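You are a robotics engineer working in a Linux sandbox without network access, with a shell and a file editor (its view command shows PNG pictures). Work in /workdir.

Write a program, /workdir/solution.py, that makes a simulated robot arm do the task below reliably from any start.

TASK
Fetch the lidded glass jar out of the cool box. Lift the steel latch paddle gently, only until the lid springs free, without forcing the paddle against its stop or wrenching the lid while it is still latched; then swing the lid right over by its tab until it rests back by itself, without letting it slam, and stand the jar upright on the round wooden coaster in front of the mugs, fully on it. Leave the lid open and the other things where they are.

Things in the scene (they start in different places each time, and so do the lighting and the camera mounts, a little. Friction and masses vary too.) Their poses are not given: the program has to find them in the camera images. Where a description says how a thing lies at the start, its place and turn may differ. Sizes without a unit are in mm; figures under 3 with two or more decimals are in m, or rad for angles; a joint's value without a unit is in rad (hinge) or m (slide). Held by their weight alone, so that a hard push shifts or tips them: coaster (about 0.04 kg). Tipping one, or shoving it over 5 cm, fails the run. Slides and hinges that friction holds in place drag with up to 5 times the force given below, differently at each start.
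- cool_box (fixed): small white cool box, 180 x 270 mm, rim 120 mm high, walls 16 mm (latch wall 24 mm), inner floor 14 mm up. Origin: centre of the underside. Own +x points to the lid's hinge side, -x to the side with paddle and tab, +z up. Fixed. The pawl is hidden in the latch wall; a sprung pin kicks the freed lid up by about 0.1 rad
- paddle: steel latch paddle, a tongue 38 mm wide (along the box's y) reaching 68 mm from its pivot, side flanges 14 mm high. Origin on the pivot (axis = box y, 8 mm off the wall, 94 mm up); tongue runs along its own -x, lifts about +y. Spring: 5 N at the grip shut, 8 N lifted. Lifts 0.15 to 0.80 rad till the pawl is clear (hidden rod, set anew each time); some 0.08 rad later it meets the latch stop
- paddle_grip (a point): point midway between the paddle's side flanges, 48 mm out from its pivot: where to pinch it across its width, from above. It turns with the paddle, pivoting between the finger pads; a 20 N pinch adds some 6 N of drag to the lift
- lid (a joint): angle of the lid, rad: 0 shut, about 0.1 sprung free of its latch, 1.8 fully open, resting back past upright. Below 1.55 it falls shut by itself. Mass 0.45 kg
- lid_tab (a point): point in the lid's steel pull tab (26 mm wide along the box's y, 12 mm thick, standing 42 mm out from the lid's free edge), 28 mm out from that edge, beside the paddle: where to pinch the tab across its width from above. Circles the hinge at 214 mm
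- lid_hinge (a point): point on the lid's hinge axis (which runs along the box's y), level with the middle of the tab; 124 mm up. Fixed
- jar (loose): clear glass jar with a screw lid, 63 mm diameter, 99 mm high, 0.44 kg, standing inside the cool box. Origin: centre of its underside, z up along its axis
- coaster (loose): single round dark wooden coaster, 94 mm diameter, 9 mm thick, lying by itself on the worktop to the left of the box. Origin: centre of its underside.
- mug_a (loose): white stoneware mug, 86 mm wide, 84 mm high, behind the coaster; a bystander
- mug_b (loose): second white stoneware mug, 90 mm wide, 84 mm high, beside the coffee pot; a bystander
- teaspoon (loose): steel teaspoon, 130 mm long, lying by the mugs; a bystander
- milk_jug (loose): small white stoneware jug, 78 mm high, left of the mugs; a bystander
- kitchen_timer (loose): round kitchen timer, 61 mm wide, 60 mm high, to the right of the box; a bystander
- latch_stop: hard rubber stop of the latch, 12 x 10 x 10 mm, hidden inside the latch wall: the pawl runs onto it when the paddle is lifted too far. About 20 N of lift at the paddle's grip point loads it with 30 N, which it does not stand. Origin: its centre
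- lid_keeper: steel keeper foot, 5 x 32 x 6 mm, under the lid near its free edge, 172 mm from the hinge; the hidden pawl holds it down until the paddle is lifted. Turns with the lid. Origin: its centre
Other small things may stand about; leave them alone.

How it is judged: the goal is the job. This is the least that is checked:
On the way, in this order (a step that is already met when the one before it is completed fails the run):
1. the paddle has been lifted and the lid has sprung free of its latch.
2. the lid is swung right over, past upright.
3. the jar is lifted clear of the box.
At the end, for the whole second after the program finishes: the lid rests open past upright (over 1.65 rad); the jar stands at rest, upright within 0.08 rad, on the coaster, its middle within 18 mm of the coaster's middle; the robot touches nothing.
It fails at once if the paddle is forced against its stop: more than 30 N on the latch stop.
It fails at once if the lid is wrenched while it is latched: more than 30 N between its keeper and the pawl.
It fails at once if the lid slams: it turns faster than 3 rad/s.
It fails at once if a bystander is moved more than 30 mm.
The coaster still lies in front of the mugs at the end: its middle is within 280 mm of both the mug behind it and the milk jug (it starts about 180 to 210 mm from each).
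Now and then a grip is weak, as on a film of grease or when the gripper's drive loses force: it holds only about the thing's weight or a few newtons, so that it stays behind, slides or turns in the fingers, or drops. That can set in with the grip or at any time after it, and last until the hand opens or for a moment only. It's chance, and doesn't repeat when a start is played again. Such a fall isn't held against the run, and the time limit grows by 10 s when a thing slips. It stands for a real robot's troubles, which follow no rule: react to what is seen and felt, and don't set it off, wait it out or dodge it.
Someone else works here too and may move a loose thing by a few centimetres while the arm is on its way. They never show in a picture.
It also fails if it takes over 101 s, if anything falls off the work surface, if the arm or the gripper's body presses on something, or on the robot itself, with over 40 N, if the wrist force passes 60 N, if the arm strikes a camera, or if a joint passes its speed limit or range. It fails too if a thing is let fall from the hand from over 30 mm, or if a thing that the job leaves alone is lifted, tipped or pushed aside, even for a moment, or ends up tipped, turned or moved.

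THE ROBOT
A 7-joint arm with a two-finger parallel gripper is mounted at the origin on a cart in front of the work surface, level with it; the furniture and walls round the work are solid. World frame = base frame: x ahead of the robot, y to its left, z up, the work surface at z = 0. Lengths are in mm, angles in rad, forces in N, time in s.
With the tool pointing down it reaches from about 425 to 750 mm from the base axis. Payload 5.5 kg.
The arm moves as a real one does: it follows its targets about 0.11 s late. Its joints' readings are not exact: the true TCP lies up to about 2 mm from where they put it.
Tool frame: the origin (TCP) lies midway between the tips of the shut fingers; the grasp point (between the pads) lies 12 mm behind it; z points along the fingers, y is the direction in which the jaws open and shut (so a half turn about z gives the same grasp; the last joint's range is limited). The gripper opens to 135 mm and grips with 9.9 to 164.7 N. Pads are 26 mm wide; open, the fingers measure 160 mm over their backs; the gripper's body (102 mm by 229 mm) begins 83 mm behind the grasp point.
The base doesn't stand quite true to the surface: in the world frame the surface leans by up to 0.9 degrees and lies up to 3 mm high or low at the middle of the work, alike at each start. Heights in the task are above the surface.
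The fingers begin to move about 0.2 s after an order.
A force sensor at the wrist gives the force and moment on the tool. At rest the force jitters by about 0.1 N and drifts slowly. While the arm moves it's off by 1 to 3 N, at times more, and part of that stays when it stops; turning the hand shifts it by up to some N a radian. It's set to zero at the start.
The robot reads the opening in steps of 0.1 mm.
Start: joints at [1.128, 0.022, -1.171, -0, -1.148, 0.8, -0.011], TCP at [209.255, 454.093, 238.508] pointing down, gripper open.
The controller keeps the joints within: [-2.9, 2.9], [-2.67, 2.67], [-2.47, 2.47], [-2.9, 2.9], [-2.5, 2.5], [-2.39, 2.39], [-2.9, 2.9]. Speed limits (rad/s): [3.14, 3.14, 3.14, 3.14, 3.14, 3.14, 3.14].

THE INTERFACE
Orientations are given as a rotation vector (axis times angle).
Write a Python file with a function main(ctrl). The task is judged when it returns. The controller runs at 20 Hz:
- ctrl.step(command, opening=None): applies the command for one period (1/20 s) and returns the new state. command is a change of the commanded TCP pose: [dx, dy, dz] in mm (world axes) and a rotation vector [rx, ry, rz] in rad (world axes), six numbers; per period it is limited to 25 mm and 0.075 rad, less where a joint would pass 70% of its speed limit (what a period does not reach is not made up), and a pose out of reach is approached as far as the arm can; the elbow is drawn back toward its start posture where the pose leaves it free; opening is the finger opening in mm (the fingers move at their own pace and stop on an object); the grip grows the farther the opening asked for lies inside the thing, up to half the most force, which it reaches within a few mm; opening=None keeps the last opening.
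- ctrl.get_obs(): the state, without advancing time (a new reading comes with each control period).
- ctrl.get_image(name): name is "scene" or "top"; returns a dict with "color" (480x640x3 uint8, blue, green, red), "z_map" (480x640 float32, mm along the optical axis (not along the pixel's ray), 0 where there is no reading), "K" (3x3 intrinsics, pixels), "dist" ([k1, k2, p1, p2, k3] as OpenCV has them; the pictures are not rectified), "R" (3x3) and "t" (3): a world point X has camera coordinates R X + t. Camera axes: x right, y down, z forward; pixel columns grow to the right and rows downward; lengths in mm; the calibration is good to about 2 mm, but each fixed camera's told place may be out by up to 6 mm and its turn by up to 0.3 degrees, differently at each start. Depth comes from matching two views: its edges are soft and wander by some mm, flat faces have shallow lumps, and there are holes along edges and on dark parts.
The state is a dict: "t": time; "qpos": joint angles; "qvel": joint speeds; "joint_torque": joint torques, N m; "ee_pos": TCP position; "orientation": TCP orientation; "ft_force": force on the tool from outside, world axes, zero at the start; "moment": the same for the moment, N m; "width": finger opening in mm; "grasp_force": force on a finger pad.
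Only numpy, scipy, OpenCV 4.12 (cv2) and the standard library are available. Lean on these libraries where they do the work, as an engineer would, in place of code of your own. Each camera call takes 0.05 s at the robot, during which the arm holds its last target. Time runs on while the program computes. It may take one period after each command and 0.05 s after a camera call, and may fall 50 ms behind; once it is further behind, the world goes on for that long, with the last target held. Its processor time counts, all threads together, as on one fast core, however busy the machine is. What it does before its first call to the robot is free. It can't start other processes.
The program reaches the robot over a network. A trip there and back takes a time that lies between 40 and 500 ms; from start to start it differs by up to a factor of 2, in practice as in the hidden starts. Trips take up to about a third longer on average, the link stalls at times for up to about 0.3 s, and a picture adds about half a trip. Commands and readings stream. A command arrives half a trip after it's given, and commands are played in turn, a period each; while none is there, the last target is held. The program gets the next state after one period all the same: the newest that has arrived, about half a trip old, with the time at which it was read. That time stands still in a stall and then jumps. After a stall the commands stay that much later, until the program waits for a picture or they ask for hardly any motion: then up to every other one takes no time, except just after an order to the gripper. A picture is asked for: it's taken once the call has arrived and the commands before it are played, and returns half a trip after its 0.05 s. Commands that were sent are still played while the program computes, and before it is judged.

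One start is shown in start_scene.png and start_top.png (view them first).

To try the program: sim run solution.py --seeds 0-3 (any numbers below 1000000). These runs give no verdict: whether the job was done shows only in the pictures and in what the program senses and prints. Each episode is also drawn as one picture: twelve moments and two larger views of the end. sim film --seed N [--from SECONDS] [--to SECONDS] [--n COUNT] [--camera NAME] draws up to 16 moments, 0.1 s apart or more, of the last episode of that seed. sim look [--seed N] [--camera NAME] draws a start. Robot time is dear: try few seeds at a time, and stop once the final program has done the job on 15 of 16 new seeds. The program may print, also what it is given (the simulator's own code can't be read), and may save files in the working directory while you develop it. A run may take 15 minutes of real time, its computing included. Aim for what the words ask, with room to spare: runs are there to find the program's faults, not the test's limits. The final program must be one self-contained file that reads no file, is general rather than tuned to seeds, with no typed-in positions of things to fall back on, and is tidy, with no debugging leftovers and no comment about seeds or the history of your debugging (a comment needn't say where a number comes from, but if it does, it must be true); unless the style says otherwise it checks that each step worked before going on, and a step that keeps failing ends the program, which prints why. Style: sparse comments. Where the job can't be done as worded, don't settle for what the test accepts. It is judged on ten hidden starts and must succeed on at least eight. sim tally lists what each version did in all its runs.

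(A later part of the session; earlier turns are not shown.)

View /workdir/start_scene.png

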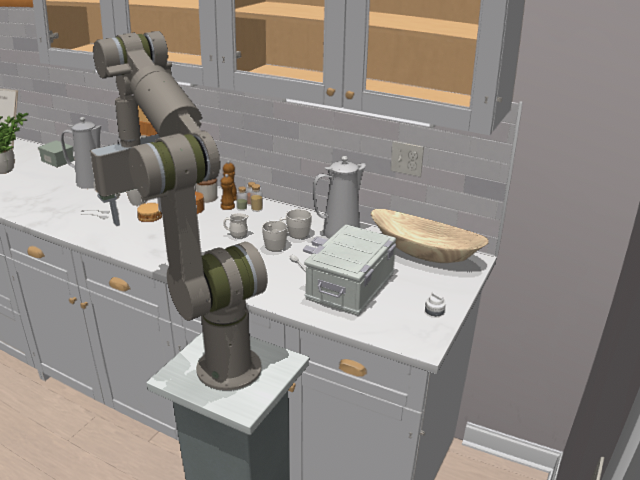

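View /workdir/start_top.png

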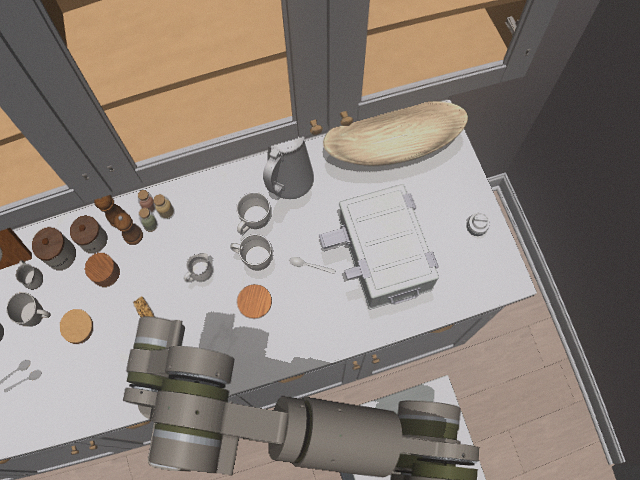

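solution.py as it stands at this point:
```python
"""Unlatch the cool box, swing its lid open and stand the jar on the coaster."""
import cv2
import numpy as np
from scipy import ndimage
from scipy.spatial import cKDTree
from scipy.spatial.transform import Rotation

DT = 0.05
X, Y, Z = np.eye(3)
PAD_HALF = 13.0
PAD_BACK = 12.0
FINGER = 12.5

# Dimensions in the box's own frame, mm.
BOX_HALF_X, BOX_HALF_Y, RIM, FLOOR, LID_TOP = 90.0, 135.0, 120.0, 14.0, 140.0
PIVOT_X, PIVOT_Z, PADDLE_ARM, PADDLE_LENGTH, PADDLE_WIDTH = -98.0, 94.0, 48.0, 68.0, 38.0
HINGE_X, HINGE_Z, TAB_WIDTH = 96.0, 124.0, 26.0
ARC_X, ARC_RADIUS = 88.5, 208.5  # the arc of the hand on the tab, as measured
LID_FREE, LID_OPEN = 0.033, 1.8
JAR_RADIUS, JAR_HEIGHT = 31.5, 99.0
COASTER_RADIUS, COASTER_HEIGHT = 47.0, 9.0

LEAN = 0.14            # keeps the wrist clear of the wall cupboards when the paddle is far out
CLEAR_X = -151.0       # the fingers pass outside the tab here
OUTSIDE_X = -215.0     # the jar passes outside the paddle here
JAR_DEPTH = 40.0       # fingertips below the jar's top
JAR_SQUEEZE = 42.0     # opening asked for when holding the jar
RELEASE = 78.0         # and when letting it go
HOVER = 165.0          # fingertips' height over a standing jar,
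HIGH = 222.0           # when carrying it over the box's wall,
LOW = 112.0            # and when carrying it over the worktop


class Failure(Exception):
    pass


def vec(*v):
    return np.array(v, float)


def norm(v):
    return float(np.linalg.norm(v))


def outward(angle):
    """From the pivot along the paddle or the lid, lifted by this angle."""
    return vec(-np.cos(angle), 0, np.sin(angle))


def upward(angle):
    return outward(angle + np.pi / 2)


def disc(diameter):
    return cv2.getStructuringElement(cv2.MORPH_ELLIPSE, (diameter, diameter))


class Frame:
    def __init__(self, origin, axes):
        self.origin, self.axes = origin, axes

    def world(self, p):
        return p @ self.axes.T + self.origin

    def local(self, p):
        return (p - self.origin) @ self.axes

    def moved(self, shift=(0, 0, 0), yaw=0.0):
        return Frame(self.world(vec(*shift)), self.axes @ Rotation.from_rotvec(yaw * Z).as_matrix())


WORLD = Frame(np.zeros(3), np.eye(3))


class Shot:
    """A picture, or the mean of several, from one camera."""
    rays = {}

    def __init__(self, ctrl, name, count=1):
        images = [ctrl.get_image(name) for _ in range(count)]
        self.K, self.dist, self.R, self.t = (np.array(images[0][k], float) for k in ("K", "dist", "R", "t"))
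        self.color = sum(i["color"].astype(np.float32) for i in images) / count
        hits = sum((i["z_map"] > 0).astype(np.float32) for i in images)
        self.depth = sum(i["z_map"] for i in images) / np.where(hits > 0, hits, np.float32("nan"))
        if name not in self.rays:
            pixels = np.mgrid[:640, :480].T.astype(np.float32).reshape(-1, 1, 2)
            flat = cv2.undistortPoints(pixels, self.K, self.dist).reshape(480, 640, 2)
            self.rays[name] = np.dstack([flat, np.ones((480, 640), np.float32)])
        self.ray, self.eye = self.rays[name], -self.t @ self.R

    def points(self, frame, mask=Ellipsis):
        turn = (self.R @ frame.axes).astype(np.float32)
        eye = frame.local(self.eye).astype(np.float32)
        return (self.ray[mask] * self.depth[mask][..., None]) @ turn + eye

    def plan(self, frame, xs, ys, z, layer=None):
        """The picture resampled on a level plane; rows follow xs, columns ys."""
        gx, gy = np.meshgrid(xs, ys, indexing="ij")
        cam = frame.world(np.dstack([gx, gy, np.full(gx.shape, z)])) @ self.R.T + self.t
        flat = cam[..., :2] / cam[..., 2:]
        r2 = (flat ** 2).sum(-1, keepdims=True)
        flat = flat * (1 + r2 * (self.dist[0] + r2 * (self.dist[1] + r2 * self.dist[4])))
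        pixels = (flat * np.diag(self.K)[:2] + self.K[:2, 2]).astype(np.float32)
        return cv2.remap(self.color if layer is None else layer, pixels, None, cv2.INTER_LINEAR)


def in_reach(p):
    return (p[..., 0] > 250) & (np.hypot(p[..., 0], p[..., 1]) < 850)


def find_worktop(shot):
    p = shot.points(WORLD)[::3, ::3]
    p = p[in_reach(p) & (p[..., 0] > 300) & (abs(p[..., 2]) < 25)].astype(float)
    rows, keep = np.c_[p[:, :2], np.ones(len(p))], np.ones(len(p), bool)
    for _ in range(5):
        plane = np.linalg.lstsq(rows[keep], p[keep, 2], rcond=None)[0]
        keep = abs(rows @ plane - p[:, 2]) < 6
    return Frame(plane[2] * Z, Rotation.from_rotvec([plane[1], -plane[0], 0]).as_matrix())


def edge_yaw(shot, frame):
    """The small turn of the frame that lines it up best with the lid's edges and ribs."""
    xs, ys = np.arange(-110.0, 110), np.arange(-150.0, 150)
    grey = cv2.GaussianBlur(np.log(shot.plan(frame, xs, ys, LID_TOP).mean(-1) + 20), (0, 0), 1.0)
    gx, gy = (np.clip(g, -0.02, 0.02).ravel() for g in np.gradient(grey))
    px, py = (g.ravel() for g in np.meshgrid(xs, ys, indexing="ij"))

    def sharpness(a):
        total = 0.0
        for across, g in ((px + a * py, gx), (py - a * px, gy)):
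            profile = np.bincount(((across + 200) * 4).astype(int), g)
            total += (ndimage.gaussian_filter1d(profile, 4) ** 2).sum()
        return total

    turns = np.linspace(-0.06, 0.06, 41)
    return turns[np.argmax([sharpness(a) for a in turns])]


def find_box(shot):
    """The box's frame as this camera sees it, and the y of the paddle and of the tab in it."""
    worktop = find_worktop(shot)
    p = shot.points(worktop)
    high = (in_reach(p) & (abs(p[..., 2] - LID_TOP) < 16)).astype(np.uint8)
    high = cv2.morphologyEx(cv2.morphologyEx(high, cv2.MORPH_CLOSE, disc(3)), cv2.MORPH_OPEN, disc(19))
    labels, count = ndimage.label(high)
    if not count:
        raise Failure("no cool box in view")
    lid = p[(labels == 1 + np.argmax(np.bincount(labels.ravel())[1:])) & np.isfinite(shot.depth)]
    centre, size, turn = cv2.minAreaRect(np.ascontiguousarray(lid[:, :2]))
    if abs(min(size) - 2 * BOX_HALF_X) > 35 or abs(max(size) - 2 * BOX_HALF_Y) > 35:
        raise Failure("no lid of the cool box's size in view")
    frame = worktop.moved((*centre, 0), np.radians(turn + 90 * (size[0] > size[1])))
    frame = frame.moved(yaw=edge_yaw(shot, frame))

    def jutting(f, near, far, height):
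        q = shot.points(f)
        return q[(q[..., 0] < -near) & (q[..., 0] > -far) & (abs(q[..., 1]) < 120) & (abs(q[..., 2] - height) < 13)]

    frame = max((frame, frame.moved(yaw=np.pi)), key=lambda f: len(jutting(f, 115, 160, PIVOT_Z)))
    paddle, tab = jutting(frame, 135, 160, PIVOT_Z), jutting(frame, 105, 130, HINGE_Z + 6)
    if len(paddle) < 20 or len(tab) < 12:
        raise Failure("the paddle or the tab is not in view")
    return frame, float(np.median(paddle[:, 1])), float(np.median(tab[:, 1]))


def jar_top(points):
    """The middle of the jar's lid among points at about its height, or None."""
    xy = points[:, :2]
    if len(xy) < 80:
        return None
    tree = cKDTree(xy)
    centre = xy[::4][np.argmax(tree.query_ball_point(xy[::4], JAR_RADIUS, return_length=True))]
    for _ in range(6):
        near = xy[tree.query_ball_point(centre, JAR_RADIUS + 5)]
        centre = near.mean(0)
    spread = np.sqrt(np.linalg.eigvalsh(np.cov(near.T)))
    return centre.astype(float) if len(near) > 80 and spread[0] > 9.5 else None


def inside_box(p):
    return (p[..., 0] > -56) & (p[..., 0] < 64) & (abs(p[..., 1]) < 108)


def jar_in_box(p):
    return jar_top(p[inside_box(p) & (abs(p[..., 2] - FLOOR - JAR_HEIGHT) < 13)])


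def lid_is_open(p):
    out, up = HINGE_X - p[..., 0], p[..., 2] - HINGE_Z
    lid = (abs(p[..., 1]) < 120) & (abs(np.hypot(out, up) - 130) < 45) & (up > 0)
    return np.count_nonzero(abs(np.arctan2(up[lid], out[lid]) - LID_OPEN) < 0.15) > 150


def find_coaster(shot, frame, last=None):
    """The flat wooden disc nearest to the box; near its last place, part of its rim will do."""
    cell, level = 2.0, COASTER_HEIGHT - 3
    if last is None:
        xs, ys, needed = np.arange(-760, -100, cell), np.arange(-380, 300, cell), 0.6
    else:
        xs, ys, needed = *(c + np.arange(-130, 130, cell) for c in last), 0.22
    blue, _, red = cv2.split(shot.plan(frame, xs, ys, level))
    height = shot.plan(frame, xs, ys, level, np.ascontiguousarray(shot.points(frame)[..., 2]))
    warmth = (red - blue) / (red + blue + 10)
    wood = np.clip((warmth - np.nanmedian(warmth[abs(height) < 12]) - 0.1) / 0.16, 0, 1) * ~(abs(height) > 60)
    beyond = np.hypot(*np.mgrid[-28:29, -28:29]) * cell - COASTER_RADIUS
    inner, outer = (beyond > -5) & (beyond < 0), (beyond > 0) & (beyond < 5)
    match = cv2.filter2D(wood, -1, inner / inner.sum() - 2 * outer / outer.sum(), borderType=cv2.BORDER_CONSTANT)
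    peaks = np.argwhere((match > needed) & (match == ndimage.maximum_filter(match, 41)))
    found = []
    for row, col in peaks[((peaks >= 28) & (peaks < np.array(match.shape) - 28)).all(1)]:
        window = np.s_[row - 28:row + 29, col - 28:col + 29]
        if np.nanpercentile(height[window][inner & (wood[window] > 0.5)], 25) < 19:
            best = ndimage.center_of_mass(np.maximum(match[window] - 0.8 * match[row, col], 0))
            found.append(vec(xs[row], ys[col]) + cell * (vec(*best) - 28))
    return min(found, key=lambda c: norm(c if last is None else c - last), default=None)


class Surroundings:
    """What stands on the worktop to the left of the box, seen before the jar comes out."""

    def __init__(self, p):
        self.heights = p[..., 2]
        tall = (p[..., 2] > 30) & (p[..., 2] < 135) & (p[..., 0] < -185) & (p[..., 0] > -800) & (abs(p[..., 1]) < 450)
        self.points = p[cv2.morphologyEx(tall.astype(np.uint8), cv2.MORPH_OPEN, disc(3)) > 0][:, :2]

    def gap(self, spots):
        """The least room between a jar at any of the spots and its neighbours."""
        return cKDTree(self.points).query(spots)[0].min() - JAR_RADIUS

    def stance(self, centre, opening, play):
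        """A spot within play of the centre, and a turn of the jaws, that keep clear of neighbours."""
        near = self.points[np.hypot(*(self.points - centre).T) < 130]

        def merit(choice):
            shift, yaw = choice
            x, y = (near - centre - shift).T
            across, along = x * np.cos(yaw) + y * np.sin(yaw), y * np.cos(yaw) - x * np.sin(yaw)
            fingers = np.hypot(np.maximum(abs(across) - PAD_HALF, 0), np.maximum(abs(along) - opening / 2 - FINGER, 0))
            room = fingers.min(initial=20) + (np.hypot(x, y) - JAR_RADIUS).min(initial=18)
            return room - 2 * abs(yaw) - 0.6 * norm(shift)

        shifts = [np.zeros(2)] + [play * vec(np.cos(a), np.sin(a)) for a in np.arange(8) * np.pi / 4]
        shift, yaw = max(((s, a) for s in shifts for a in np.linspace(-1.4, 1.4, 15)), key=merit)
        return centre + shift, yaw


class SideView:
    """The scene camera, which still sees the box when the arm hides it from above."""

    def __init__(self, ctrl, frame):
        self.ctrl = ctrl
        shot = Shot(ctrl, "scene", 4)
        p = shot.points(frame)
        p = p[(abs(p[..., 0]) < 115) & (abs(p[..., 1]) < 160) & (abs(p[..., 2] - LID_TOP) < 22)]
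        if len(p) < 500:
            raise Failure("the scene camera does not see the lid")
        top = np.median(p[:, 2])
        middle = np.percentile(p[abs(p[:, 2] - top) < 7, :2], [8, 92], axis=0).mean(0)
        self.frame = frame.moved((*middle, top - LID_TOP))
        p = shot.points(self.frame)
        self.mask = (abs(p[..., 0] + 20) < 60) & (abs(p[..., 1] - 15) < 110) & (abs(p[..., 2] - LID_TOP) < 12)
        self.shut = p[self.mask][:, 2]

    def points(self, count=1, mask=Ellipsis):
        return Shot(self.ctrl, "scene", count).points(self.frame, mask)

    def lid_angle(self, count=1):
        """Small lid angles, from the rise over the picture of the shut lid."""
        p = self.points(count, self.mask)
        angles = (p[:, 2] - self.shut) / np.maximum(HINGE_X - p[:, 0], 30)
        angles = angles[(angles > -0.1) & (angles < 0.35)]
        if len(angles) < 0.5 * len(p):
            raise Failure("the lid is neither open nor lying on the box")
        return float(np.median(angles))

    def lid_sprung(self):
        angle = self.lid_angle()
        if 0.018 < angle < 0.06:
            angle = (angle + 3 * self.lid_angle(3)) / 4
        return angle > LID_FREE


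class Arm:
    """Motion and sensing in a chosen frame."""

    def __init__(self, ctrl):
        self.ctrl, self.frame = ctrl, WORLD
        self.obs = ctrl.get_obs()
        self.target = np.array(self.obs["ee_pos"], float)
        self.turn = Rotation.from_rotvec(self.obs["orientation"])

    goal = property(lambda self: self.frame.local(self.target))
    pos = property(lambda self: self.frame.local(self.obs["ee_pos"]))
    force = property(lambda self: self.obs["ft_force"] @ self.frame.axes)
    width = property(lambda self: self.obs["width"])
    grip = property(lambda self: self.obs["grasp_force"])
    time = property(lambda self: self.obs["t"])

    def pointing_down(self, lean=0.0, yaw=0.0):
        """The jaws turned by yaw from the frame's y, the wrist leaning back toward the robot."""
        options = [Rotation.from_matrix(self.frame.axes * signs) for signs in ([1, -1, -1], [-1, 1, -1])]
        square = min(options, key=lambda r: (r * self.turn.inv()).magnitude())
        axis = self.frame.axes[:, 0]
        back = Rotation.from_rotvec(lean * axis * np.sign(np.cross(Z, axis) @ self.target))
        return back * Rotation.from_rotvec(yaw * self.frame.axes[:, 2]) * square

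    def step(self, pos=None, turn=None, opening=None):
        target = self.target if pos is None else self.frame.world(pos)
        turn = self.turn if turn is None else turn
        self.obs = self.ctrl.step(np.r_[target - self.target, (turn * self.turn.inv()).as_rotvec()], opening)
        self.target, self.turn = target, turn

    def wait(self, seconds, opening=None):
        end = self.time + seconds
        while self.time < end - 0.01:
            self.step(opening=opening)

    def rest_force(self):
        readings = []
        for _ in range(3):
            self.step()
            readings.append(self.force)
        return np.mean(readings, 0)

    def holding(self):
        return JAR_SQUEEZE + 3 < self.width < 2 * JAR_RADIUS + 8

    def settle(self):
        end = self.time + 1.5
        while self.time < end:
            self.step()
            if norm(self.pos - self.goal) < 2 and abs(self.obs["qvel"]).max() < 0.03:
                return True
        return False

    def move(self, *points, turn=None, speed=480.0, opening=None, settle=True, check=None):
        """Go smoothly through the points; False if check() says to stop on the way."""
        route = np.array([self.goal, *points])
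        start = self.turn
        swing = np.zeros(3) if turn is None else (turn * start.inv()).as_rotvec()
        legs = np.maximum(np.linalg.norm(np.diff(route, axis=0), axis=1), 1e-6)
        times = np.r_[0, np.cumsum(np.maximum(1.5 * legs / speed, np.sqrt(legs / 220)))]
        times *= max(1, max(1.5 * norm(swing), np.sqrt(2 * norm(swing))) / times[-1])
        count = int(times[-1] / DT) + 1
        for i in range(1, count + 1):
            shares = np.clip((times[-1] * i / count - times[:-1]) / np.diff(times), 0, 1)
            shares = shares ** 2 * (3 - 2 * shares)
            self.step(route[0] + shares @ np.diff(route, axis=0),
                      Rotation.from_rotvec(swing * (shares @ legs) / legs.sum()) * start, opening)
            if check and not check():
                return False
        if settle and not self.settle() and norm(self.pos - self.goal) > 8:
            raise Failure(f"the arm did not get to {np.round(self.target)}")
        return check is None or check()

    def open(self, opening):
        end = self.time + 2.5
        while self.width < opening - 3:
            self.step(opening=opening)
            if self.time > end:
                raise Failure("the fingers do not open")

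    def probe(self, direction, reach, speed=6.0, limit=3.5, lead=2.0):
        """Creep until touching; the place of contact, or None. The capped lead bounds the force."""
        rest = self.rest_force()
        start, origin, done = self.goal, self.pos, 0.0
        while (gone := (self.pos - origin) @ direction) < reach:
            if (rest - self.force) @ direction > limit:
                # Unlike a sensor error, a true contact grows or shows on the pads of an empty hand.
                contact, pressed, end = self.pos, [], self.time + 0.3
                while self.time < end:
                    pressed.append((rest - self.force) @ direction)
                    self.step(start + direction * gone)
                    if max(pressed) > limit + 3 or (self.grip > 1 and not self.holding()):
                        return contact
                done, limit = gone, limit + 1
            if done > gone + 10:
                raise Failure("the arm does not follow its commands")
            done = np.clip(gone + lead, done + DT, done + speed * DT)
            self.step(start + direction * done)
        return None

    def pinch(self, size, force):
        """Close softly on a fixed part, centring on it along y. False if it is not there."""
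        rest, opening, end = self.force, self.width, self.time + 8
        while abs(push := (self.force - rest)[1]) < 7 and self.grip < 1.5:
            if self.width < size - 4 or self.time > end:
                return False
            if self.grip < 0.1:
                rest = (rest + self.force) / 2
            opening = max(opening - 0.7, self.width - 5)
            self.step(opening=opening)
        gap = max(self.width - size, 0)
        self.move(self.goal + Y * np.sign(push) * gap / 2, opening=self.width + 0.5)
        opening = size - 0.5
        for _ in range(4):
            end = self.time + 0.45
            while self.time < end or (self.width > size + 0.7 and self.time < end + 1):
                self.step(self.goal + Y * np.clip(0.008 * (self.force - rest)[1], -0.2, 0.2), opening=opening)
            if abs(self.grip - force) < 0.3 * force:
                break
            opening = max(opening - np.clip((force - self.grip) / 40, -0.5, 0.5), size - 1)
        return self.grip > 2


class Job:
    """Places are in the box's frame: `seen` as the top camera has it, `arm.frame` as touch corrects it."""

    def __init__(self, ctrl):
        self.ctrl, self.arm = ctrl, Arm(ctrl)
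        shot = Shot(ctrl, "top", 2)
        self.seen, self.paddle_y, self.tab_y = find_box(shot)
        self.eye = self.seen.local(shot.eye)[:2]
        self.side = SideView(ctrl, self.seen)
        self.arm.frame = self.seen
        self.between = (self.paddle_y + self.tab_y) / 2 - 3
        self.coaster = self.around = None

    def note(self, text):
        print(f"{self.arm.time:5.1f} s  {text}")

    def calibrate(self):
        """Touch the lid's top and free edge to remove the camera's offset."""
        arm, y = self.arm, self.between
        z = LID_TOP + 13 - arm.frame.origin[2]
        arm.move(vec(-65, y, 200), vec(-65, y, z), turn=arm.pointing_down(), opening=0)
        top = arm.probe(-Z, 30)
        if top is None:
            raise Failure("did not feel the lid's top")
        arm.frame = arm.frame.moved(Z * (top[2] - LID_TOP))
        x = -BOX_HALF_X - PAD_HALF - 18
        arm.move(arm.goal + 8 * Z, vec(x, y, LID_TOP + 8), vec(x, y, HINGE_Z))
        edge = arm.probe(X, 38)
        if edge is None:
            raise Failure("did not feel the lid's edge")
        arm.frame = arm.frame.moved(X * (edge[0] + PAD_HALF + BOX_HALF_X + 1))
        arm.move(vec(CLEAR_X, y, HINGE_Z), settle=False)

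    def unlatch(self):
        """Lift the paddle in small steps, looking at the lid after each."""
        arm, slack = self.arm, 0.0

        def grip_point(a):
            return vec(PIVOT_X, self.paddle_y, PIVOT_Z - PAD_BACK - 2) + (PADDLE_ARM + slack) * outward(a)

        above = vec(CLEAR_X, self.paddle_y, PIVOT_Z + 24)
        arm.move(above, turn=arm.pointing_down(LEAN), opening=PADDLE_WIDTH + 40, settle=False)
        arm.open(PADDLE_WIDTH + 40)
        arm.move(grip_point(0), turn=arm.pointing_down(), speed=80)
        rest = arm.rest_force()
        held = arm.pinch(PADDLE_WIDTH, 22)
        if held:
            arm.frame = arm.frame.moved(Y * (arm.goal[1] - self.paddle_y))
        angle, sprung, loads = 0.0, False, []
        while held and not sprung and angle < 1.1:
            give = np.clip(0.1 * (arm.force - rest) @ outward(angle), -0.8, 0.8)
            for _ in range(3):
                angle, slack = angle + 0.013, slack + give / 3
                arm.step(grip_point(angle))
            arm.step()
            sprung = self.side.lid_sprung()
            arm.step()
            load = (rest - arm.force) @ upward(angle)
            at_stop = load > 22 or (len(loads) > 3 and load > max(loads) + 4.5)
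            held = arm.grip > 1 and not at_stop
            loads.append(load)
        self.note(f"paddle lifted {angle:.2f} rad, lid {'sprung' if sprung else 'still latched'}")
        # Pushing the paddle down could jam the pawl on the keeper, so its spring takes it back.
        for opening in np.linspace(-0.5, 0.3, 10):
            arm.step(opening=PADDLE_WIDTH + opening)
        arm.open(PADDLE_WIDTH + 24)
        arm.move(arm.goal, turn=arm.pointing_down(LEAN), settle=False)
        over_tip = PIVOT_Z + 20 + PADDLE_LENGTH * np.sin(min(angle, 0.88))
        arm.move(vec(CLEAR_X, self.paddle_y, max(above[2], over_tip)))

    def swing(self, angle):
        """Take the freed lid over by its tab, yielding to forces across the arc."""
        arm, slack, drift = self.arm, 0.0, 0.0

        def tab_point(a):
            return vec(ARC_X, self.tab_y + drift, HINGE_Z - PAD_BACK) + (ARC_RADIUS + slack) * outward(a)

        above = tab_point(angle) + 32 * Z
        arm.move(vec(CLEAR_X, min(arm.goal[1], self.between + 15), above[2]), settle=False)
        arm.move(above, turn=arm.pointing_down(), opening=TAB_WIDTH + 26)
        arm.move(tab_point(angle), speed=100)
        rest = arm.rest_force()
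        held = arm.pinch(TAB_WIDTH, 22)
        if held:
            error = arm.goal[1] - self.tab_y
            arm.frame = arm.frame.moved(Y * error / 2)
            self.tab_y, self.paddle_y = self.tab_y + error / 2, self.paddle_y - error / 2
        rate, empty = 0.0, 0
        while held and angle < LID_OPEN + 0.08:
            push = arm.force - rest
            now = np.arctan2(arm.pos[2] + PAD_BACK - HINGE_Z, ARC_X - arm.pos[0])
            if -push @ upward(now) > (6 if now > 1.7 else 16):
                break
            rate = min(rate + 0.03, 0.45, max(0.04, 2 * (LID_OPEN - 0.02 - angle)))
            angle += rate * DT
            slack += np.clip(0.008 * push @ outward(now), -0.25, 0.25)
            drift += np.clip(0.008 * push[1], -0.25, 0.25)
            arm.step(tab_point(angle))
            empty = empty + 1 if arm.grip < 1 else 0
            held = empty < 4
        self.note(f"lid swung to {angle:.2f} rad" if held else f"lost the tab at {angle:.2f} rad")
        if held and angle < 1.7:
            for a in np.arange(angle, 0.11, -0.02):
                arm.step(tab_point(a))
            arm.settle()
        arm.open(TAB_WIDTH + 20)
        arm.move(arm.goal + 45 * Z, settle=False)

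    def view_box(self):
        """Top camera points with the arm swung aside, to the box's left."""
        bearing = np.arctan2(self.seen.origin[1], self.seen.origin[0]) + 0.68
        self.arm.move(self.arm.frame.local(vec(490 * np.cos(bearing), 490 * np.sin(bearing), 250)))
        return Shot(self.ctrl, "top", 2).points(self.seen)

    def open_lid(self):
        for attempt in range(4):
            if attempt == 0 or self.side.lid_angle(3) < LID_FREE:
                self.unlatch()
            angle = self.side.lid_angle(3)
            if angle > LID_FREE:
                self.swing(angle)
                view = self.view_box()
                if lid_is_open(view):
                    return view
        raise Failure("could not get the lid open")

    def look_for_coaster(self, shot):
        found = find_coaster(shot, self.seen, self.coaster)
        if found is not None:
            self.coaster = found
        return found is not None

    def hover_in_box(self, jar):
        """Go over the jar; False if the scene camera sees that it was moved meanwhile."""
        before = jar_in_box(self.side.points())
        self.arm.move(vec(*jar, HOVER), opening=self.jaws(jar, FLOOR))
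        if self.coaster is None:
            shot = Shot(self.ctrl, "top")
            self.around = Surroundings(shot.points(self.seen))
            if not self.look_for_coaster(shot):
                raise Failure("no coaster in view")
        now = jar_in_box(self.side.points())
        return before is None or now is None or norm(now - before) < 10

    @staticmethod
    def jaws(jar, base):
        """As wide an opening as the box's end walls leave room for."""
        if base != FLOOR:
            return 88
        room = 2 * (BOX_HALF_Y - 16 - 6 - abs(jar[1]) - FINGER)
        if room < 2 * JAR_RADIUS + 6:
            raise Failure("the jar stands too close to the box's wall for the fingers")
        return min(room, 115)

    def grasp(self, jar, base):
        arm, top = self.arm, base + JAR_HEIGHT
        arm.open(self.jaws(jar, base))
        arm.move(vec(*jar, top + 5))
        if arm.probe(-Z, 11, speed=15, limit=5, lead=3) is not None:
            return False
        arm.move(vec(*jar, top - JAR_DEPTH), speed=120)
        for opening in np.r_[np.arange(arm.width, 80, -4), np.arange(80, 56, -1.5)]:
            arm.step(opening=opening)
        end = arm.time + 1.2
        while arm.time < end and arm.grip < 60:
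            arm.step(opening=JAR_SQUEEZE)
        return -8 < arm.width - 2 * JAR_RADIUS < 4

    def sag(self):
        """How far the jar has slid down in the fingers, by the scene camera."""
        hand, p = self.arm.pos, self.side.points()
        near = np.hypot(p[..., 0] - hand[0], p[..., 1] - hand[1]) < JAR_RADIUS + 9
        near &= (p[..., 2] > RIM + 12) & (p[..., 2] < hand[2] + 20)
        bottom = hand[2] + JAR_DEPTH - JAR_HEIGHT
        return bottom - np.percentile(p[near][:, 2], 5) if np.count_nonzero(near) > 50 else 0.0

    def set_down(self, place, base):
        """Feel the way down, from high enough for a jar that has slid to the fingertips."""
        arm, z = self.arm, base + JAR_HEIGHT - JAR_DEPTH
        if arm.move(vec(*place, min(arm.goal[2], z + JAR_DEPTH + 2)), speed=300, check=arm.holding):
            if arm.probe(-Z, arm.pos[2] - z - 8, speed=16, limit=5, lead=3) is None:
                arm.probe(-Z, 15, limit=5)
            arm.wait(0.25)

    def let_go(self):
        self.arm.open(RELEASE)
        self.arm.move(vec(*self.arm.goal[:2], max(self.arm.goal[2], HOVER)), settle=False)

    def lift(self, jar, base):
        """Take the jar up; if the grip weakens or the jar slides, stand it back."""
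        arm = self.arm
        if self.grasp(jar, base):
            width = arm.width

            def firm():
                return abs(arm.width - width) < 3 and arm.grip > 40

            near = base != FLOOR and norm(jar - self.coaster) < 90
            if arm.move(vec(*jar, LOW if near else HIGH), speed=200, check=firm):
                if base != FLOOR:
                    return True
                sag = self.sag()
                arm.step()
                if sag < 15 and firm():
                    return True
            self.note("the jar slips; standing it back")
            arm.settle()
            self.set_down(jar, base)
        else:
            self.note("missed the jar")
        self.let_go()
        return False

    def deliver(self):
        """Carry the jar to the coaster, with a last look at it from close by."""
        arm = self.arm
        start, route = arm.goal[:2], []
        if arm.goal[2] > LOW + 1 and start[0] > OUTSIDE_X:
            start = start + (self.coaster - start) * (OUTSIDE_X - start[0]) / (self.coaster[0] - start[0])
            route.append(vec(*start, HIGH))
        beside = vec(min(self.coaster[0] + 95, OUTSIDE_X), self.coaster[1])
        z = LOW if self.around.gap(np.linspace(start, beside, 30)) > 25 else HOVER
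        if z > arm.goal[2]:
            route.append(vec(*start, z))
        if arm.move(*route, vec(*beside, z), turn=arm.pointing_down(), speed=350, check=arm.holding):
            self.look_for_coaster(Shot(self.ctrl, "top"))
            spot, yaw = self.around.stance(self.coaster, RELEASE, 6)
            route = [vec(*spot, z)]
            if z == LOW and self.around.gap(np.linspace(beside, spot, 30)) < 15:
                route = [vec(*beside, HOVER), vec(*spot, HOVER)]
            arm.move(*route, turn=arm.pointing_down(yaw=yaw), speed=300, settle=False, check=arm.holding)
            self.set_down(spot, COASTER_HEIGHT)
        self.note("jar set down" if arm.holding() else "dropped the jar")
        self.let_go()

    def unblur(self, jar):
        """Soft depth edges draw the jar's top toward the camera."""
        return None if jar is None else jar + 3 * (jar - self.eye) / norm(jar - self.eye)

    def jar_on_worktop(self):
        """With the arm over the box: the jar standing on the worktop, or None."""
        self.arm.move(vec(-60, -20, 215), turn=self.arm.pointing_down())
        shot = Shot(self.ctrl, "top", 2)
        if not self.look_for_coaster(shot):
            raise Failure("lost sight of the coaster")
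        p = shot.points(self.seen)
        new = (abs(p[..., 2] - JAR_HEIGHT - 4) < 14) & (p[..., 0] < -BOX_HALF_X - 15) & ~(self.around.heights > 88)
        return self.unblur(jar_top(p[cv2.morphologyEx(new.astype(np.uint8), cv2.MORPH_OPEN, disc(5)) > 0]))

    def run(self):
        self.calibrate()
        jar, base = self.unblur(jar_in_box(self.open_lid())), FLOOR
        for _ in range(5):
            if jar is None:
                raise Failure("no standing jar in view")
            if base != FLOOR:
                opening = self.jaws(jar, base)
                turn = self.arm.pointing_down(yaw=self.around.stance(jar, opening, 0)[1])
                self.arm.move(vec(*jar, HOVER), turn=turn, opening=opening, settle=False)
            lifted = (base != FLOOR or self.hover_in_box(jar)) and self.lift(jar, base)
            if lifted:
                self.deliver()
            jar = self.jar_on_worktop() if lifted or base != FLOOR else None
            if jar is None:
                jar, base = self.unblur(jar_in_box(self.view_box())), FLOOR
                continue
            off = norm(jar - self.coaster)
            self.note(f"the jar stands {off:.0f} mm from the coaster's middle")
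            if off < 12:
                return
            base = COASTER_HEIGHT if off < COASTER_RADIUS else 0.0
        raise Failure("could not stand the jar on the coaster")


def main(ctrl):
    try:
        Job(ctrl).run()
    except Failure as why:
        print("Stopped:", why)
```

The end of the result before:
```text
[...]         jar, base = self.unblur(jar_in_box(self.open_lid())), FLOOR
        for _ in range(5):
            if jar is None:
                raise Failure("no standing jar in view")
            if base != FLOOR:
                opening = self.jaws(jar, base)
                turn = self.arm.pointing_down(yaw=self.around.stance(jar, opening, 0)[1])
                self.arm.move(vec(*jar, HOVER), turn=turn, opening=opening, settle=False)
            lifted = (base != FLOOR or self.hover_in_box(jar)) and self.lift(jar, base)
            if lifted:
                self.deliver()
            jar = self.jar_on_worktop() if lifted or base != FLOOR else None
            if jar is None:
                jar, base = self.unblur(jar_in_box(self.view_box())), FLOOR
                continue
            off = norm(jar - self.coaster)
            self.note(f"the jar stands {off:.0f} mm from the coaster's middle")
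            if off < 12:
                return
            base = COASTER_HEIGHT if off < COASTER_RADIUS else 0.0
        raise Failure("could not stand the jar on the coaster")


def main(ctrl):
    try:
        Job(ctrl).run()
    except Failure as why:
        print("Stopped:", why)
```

```bash
cd /workdir; python3 - <<'E'
s=open('solution.py').read()
def rep(a,b):
    global s
    assert s.count(a)==1,a
    s=s.replace(a,b)
rep("def wait(self, seconds, opening=None):","def wait(self, seconds):")
rep('''        while self.time < end - 0.01:
            self.step(opening=opening)''','''        while self.time < end - 0.01:
            self.step()''')
rep("HINGE_X, HINGE_Z, TAB_WIDTH = 96.0, 124.0, 26.0","LID_EDGE_X, HINGE_X, HINGE_Z, TAB_WIDTH = -91.0, 96.0, 124.0, 26.0")
rep("x = -BOX_HALF_X - PAD_HALF - 18","x = LID_EDGE_X - PAD_HALF - 17")
rep("edge[0] + PAD_HALF + BOX_HALF_X + 1","edge[0] + PAD_HALF - LID_EDGE_X")
rep("        xs, ys, needed = *(c + np.arange(-130, 130, cell) for c in last), 0.22","        span = np.arange(-130, 130, cell)\n        xs, ys, needed = last[0] + span, last[1] + span, 0.22")
open('solution.py','w').write(s)
E
mv d/r* old/; sim run solution.py --seeds 18; sim run solution.py --seeds 100-103
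```

```text
seed 18: ran (72.88 s, 0.07 s of it while the program computed)
  peaks (forces smoothed over 0.04 s; joint_speed as a share of its limit): {'wrist_N': 23.49, 'joint_speed': 0.44}; upsets: ['coaster was moved 35 mm at 7.5 s']
  printed:
     32.0 s  paddle lifted 0.90 rad, lid sprung
     46.2 s  lid swung to 1.81 rad
     68.1 s  jar set down
     71.0 s  the jar stands 7 mm from the coaster's middle
seed 18 drawn, picture: /workdir/pics/film_32_18.png
1 run
seed 100: ran (68.36 s, 0.11 s of it while the program computed)
  peaks (forces smoothed over 0.04 s; joint_speed as a share of its limit): {'wrist_N': 30.64, 'joint_speed': 0.42}
  printed:
     27.2 s  paddle lifted 0.62 rad, lid sprung
     41.9 s  lid swung to 1.80 rad
     63.6 s  jar set down
     66.4 s  the jar stands 1 mm from the coaster's middle
seed 101: ran (62.63 s, 0.07 s of it while the program computed)
  peaks (forces smoothed over 0.04 s; joint_speed as a share of its limit): {'wrist_N': 26.33, 'joint_speed': 0.45}
  printed:
     24.6 s  paddle lifted 0.59 rad, lid sprung
     38.6 s  lid swung to 1.81 rad
     58.2 s  jar set down
     60.9 s  the jar stands 5 mm from the coaster's middle
seed 102: ran (69.64 s, 0.07 s of it while the program computed)
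  peaks (forces smoothed over 0.04 s; joint_speed as a share of its limit): {'wrist_N': 32.16, 'joint_speed': 0.45}; upsets: ['coaster was moved 26 mm at 8.5 s']
  printed:
     30.9 s  paddle lifted 0.90 rad, lid sprung
     45.9 s  lid swung to 1.81 rad
     65.4 s  jar set down
     67.9 s  the jar stands 2 mm from the coaster's middle
seed 103: ran (67.28 s, 0.07 s of it while the program computed)
  peaks (forces smoothed over 0.04 s; joint_speed as a share of its limit): {'wrist_N': 21.93, 'joint_speed': 0.46}; upsets: ['coaster was moved 18 mm at 55.5 s']
  printed:
     27.0 s  paddle lifted 0.51 rad, lid sprung
     41.9 s  lid swung to 1.82 rad
     62.6 s  jar set down
     65.5 s  the jar stands 1 mm from the coaster's middle
seed 100 drawn, picture: /workdir/pics/film_36_100.png
seed 101 drawn, picture: /workdir/pics/film_36_101.png
seed 102 drawn, picture: /workdir/pics/film_36_102.png
seed 103 drawn, picture: /workdir/pics/film_36_103.png
4 run
```

View /workdir/pics/film_32_18.png

```bash
cd /workdir; sim run solution.py --seeds 104-109
```

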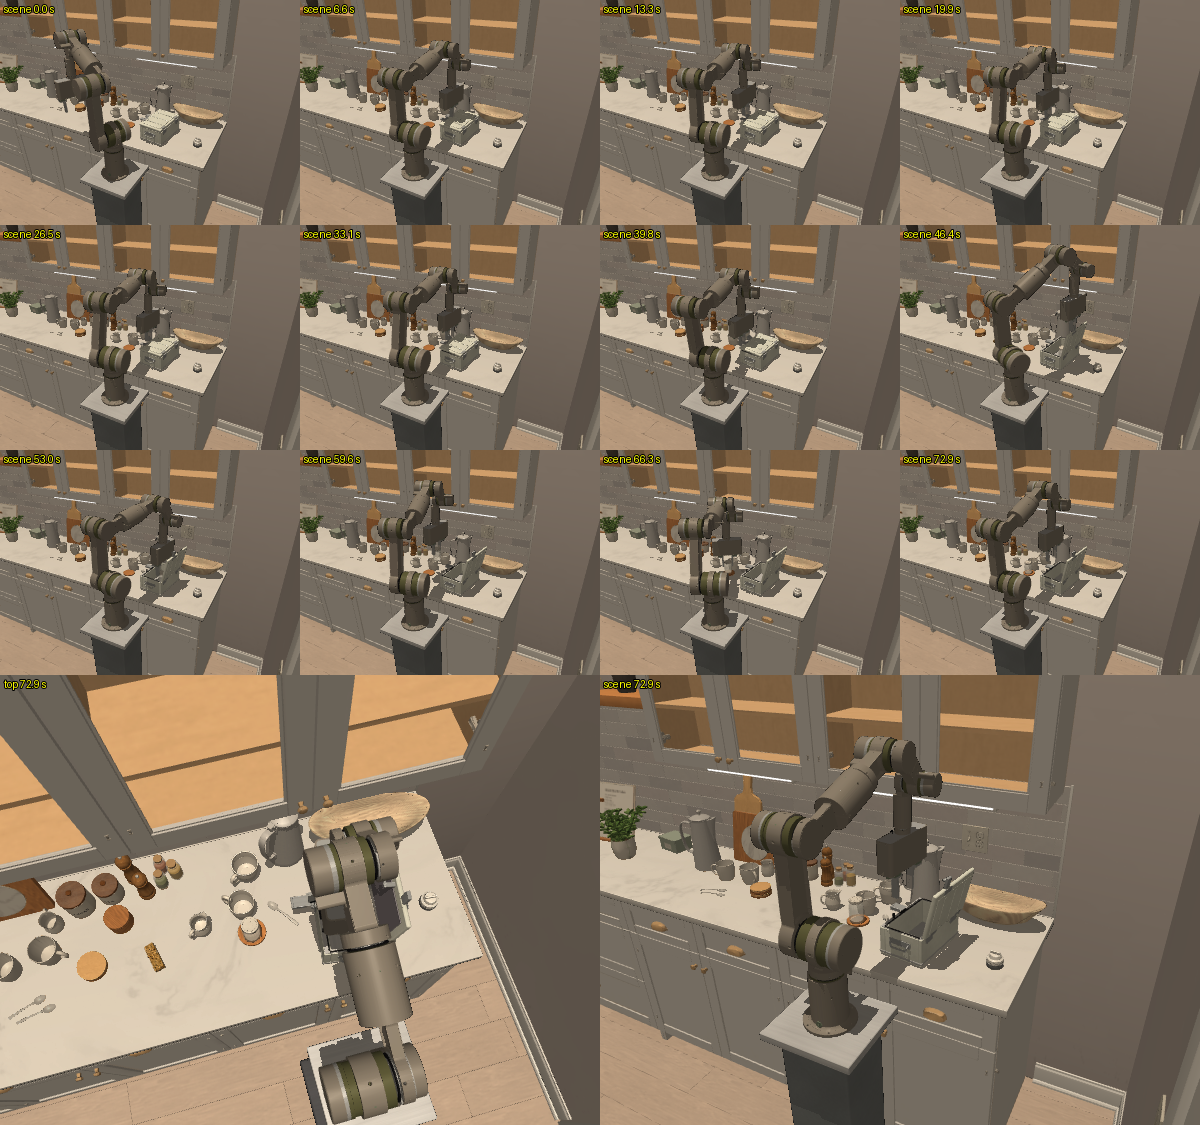

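```text
seed 104: ran (64.72 s)
  peaks (forces smoothed over 0.04 s; joint_speed as a share of its limit): {'wrist_N': 23.29, 'joint_speed': 0.43}
  printed:
     27.1 s  paddle lifted 0.78 rad, lid sprung
     40.8 s  lid swung to 1.81 rad
     60.5 s  jar set down
     63.1 s  the jar stands 2 mm from the coaster's middle
seed 105: ran (64.52 s, 0.12 s of it while the program computed)
  peaks (forces smoothed over 0.04 s; joint_speed as a share of its limit): {'wrist_N': 26.9, 'joint_speed': 0.46}; upsets: ['coaster was moved 29 mm at 7.5 s']
  printed:
     25.9 s  paddle lifted 0.39 rad, lid sprung
     40.0 s  lid swung to 1.82 rad
     60.3 s  jar set down
     62.8 s  the jar stands 4 mm from the coaster's middle
seed 106: ran (66.87 s)
  peaks (forces smoothed over 0.04 s; joint_speed as a share of its limit): {'wrist_N': 20.73, 'joint_speed': 0.45}
  printed:
     28.7 s  paddle lifted 1.01 rad, lid sprung
     42.5 s  lid swung to 1.79 rad
     62.5 s  jar set down
     65.1 s  the jar stands 3 mm from the coaster's middle
seed 107: ran (60.9 s, 0.1 s of it while the program computed)
  peaks (forces smoothed over 0.04 s; joint_speed as a share of its limit): {'wrist_N': 16.03, 'joint_speed': 0.46}
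  printed:
     22.2 s  paddle lifted 0.27 rad, lid sprung
     37.0 s  lid swung to 1.82 rad
     56.2 s  jar set down
     59.2 s  the jar stands 2 mm from the coaster's middle
seed 108: ran (61.95 s)
  peaks (forces smoothed over 0.04 s; joint_speed as a share of its limit): {'wrist_N': 35.99, 'joint_speed': 0.43}; upsets: ['coaster was moved 27 mm at 2.1 s']
  printed:
     23.4 s  paddle lifted 0.55 rad, lid sprung
     37.6 s  lid swung to 1.80 rad
     57.5 s  jar set down
     60.2 s  the jar stands 2 mm from the coaster's middle
seed 109: ran (63.5 s)
  peaks (forces smoothed over 0.04 s; joint_speed as a share of its limit): {'wrist_N': 27.32, 'joint_speed': 0.46}
  printed:
     24.0 s  paddle lifted 0.66 rad, lid sprung
     39.2 s  lid swung to 1.81 rad
     59.0 s  jar set down
     61.8 s  the jar stands 3 mm from the coaster's middle
seed 104 drawn, picture: /workdir/pics/film_42_104.png
seed 105 drawn, picture: /workdir/pics/film_42_105.png
seed 106 drawn, picture: /workdir/pics/film_42_106.png
seed 107 drawn, picture: /workdir/pics/film_42_107.png
seed 108 drawn, picture: /workdir/pics/film_42_108.png
seed 109 drawn, picture: /workdir/pics/film_42_109.png
6 run
```

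```bash
cd /workdir; sim run solution.py --seeds 110-115
```

```text
seed 110: ran (58.78 s, 0.07 s of it while the program computed)
  peaks (forces smoothed over 0.04 s; joint_speed as a share of its limit): {'wrist_N': 20.09, 'joint_speed': 0.47}
  printed:
     19.6 s  paddle lifted 0.31 rad, lid sprung
     34.6 s  lid swung to 1.82 rad
     54.2 s  jar set down
     57.0 s  the jar stands 2 mm from the coaster's middle
seed 111: ran (59.9 s, 0.07 s of it while the program computed)
  peaks (forces smoothed over 0.04 s; joint_speed as a share of its limit): {'wrist_N': 26.75, 'joint_speed': 0.48}
  printed:
     21.0 s  paddle lifted 0.27 rad, lid sprung
     35.2 s  lid swung to 1.83 rad
     55.2 s  jar set down
     58.2 s  the jar stands 3 mm from the coaster's middle
seed 112: ran (72.18 s)
  peaks (forces smoothed over 0.04 s; joint_speed as a share of its limit): {'wrist_N': 24.05, 'joint_speed': 0.44}
  printed:
     33.3 s  paddle lifted 1.01 rad, lid sprung
     47.7 s  lid swung to 1.81 rad
     67.8 s  jar set down
     70.4 s  the jar stands 4 mm from the coaster's middle
seed 113: ran (67.88 s, 0.07 s of it while the program computed)
  peaks (forces smoothed over 0.04 s; joint_speed as a share of its limit): {'wrist_N': 23.29, 'joint_speed': 0.46}
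  printed:
     26.0 s  paddle lifted 0.47 rad, lid sprung
     41.6 s  lid swung to 1.82 rad
     63.2 s  jar set down
     66.0 s  the jar stands 1 mm from the coaster's middle
seed 114: ran (64.55 s)
  peaks (forces smoothed over 0.04 s; joint_speed as a share of its limit): {'wrist_N': 20.2, 'joint_speed': 0.47}
  printed:
     25.0 s  paddle lifted 0.66 rad, lid sprung
     39.5 s  lid swung to 1.81 rad
     59.8 s  jar set down
     62.8 s  the jar stands 5 mm from the coaster's middle
seed 115: ran (64.9 s, 0.08 s of it while the program computed)
  peaks (forces smoothed over 0.04 s; joint_speed as a share of its limit): {'wrist_N': 16.55, 'joint_speed': 0.48}
  printed:
     25.0 s  paddle lifted 0.55 rad, lid sprung
     39.7 s  lid swung to 1.83 rad
     60.4 s  jar set down
     63.1 s  the jar stands 2 mm from the coaster's middle
seed 110 drawn, picture: /workdir/pics/film_48_110.png
seed 111 drawn, picture: /workdir/pics/film_48_111.png
seed 112 drawn, picture: /workdir/pics/film_48_112.png
seed 113 drawn, picture: /workdir/pics/film_48_113.png
seed 114 drawn, picture: /workdir/pics/film_48_114.png
seed 115 drawn, picture: /workdir/pics/film_48_115.png
6 run
```

```bash
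cd /workdir; for s in $(seq 100 115) 18; do sim look --seed $s --camera top; done | tail -3; ls pics | grep -v film | head -30; sim tally | tail -8
```

```text
picture: /workdir/pics/look_15.png
picture: /workdir/pics/look_16.png
picture: /workdir/pics/look_17.png
look_1.png
look_10.png
look_11.png
look_12.png
look_13.png
look_14.png
look_15.png
look_16.png
look_17.png
look_2.png
look_3.png
look_4.png
look_5.png
look_6.png
look_7.png
look_8.png
look_9.png
part_0_3.png
version 1, cap.py: 4 runs, on seeds 0-3; peak wrist force 0 N, highest fall 0 mm, largest shift of a thing to be left alone 0 mm
version 2, exp1.py: 1 runs, on seeds 0; peak wrist force 17 N, highest fall 0 mm, largest shift of a thing to be left alone 0 mm
version 3, dev.py: 2 runs, on seeds 0-1; peak wrist force 27 N, highest fall 0 mm, largest shift of a thing to be left alone 0 mm
version 4, dev.py: 17 runs, on seeds 2-11,16-19; peak wrist force 51 N, highest fall 5 mm, largest shift of a thing to be left alone 18 mm
version 5, inj.py: 7 runs, on seeds 0,11-15; peak wrist force 32 N, highest fall 713 mm, largest shift of a thing to be left alone 0 mm
version 6, solution.py as it stands: 17 runs, on seeds 18,100-115; peak wrist force 36 N, highest fall 0 mm, largest shift of a thing to be left alone 0 mm
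```

```bash
cd /workdir; python3 -c "
import cv2,glob,numpy as np
o=[]
for s in range(100,116):
    f=cv2.imread(glob.glob(f'pics/film_*_{s}.png')[0]);a=cv2.resize(f[820:1020,150:470],None,fx=1.5,fy=1.5,interpolation=cv2.INTER_CUBIC);b=cv2.resize(f[820:1020,800:1030],(345,300),interpolation=cv2.INTER_CUBIC)
    c=np.hstack([a,b])[:, :];cv2.putText(c,str(s),(5,25),0,.9,(0,0,255),2);o.append(cv2.resize(c,None,fx=.6,fy=.6,interpolation=cv2.INTER_AREA))
cv2.imwrite('a.png',np.vstack([np.hstack(o[i:i+4]) for i in range(0,16,4)]))"; grep -n "DBG\|seed\|open(" solution.py; rm -rf old d __pycache__ *.bak mode
```

View /workdir/a.png

```text
189:def lid_is_open(p):
358:    def open(self, opening):
450:        arm.open(PADDLE_WIDTH + 40)
473:        arm.open(PADDLE_WIDTH + 24)
513:        arm.open(TAB_WIDTH + 20)
530:                if lid_is_open(view):
564:        arm.open(self.jaws(jar, base))
593:        self.arm.open(RELEASE)
```

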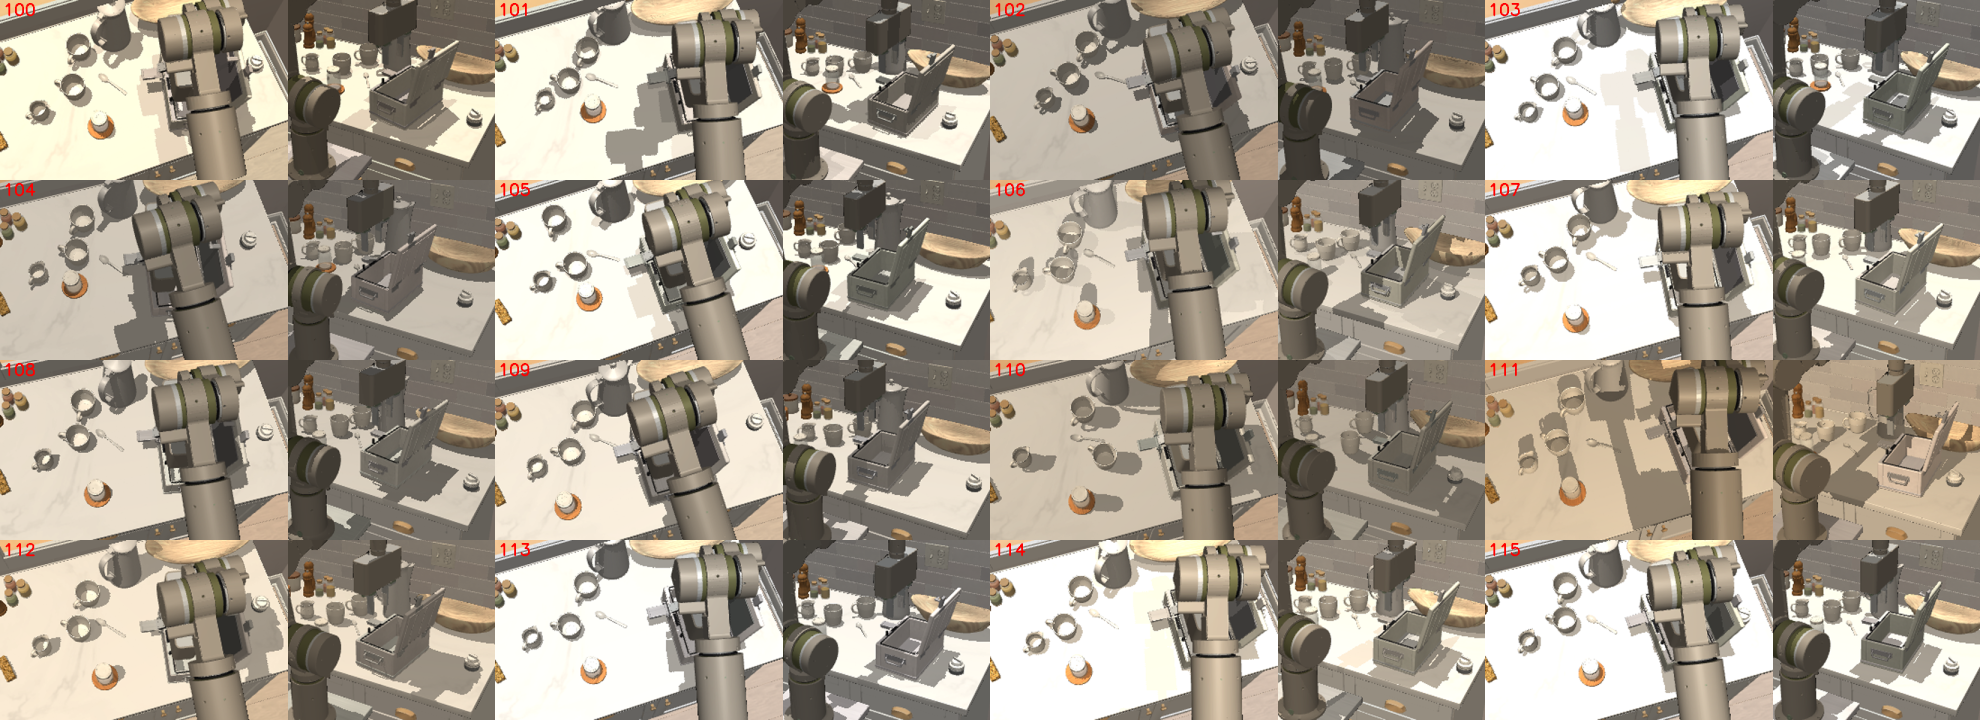

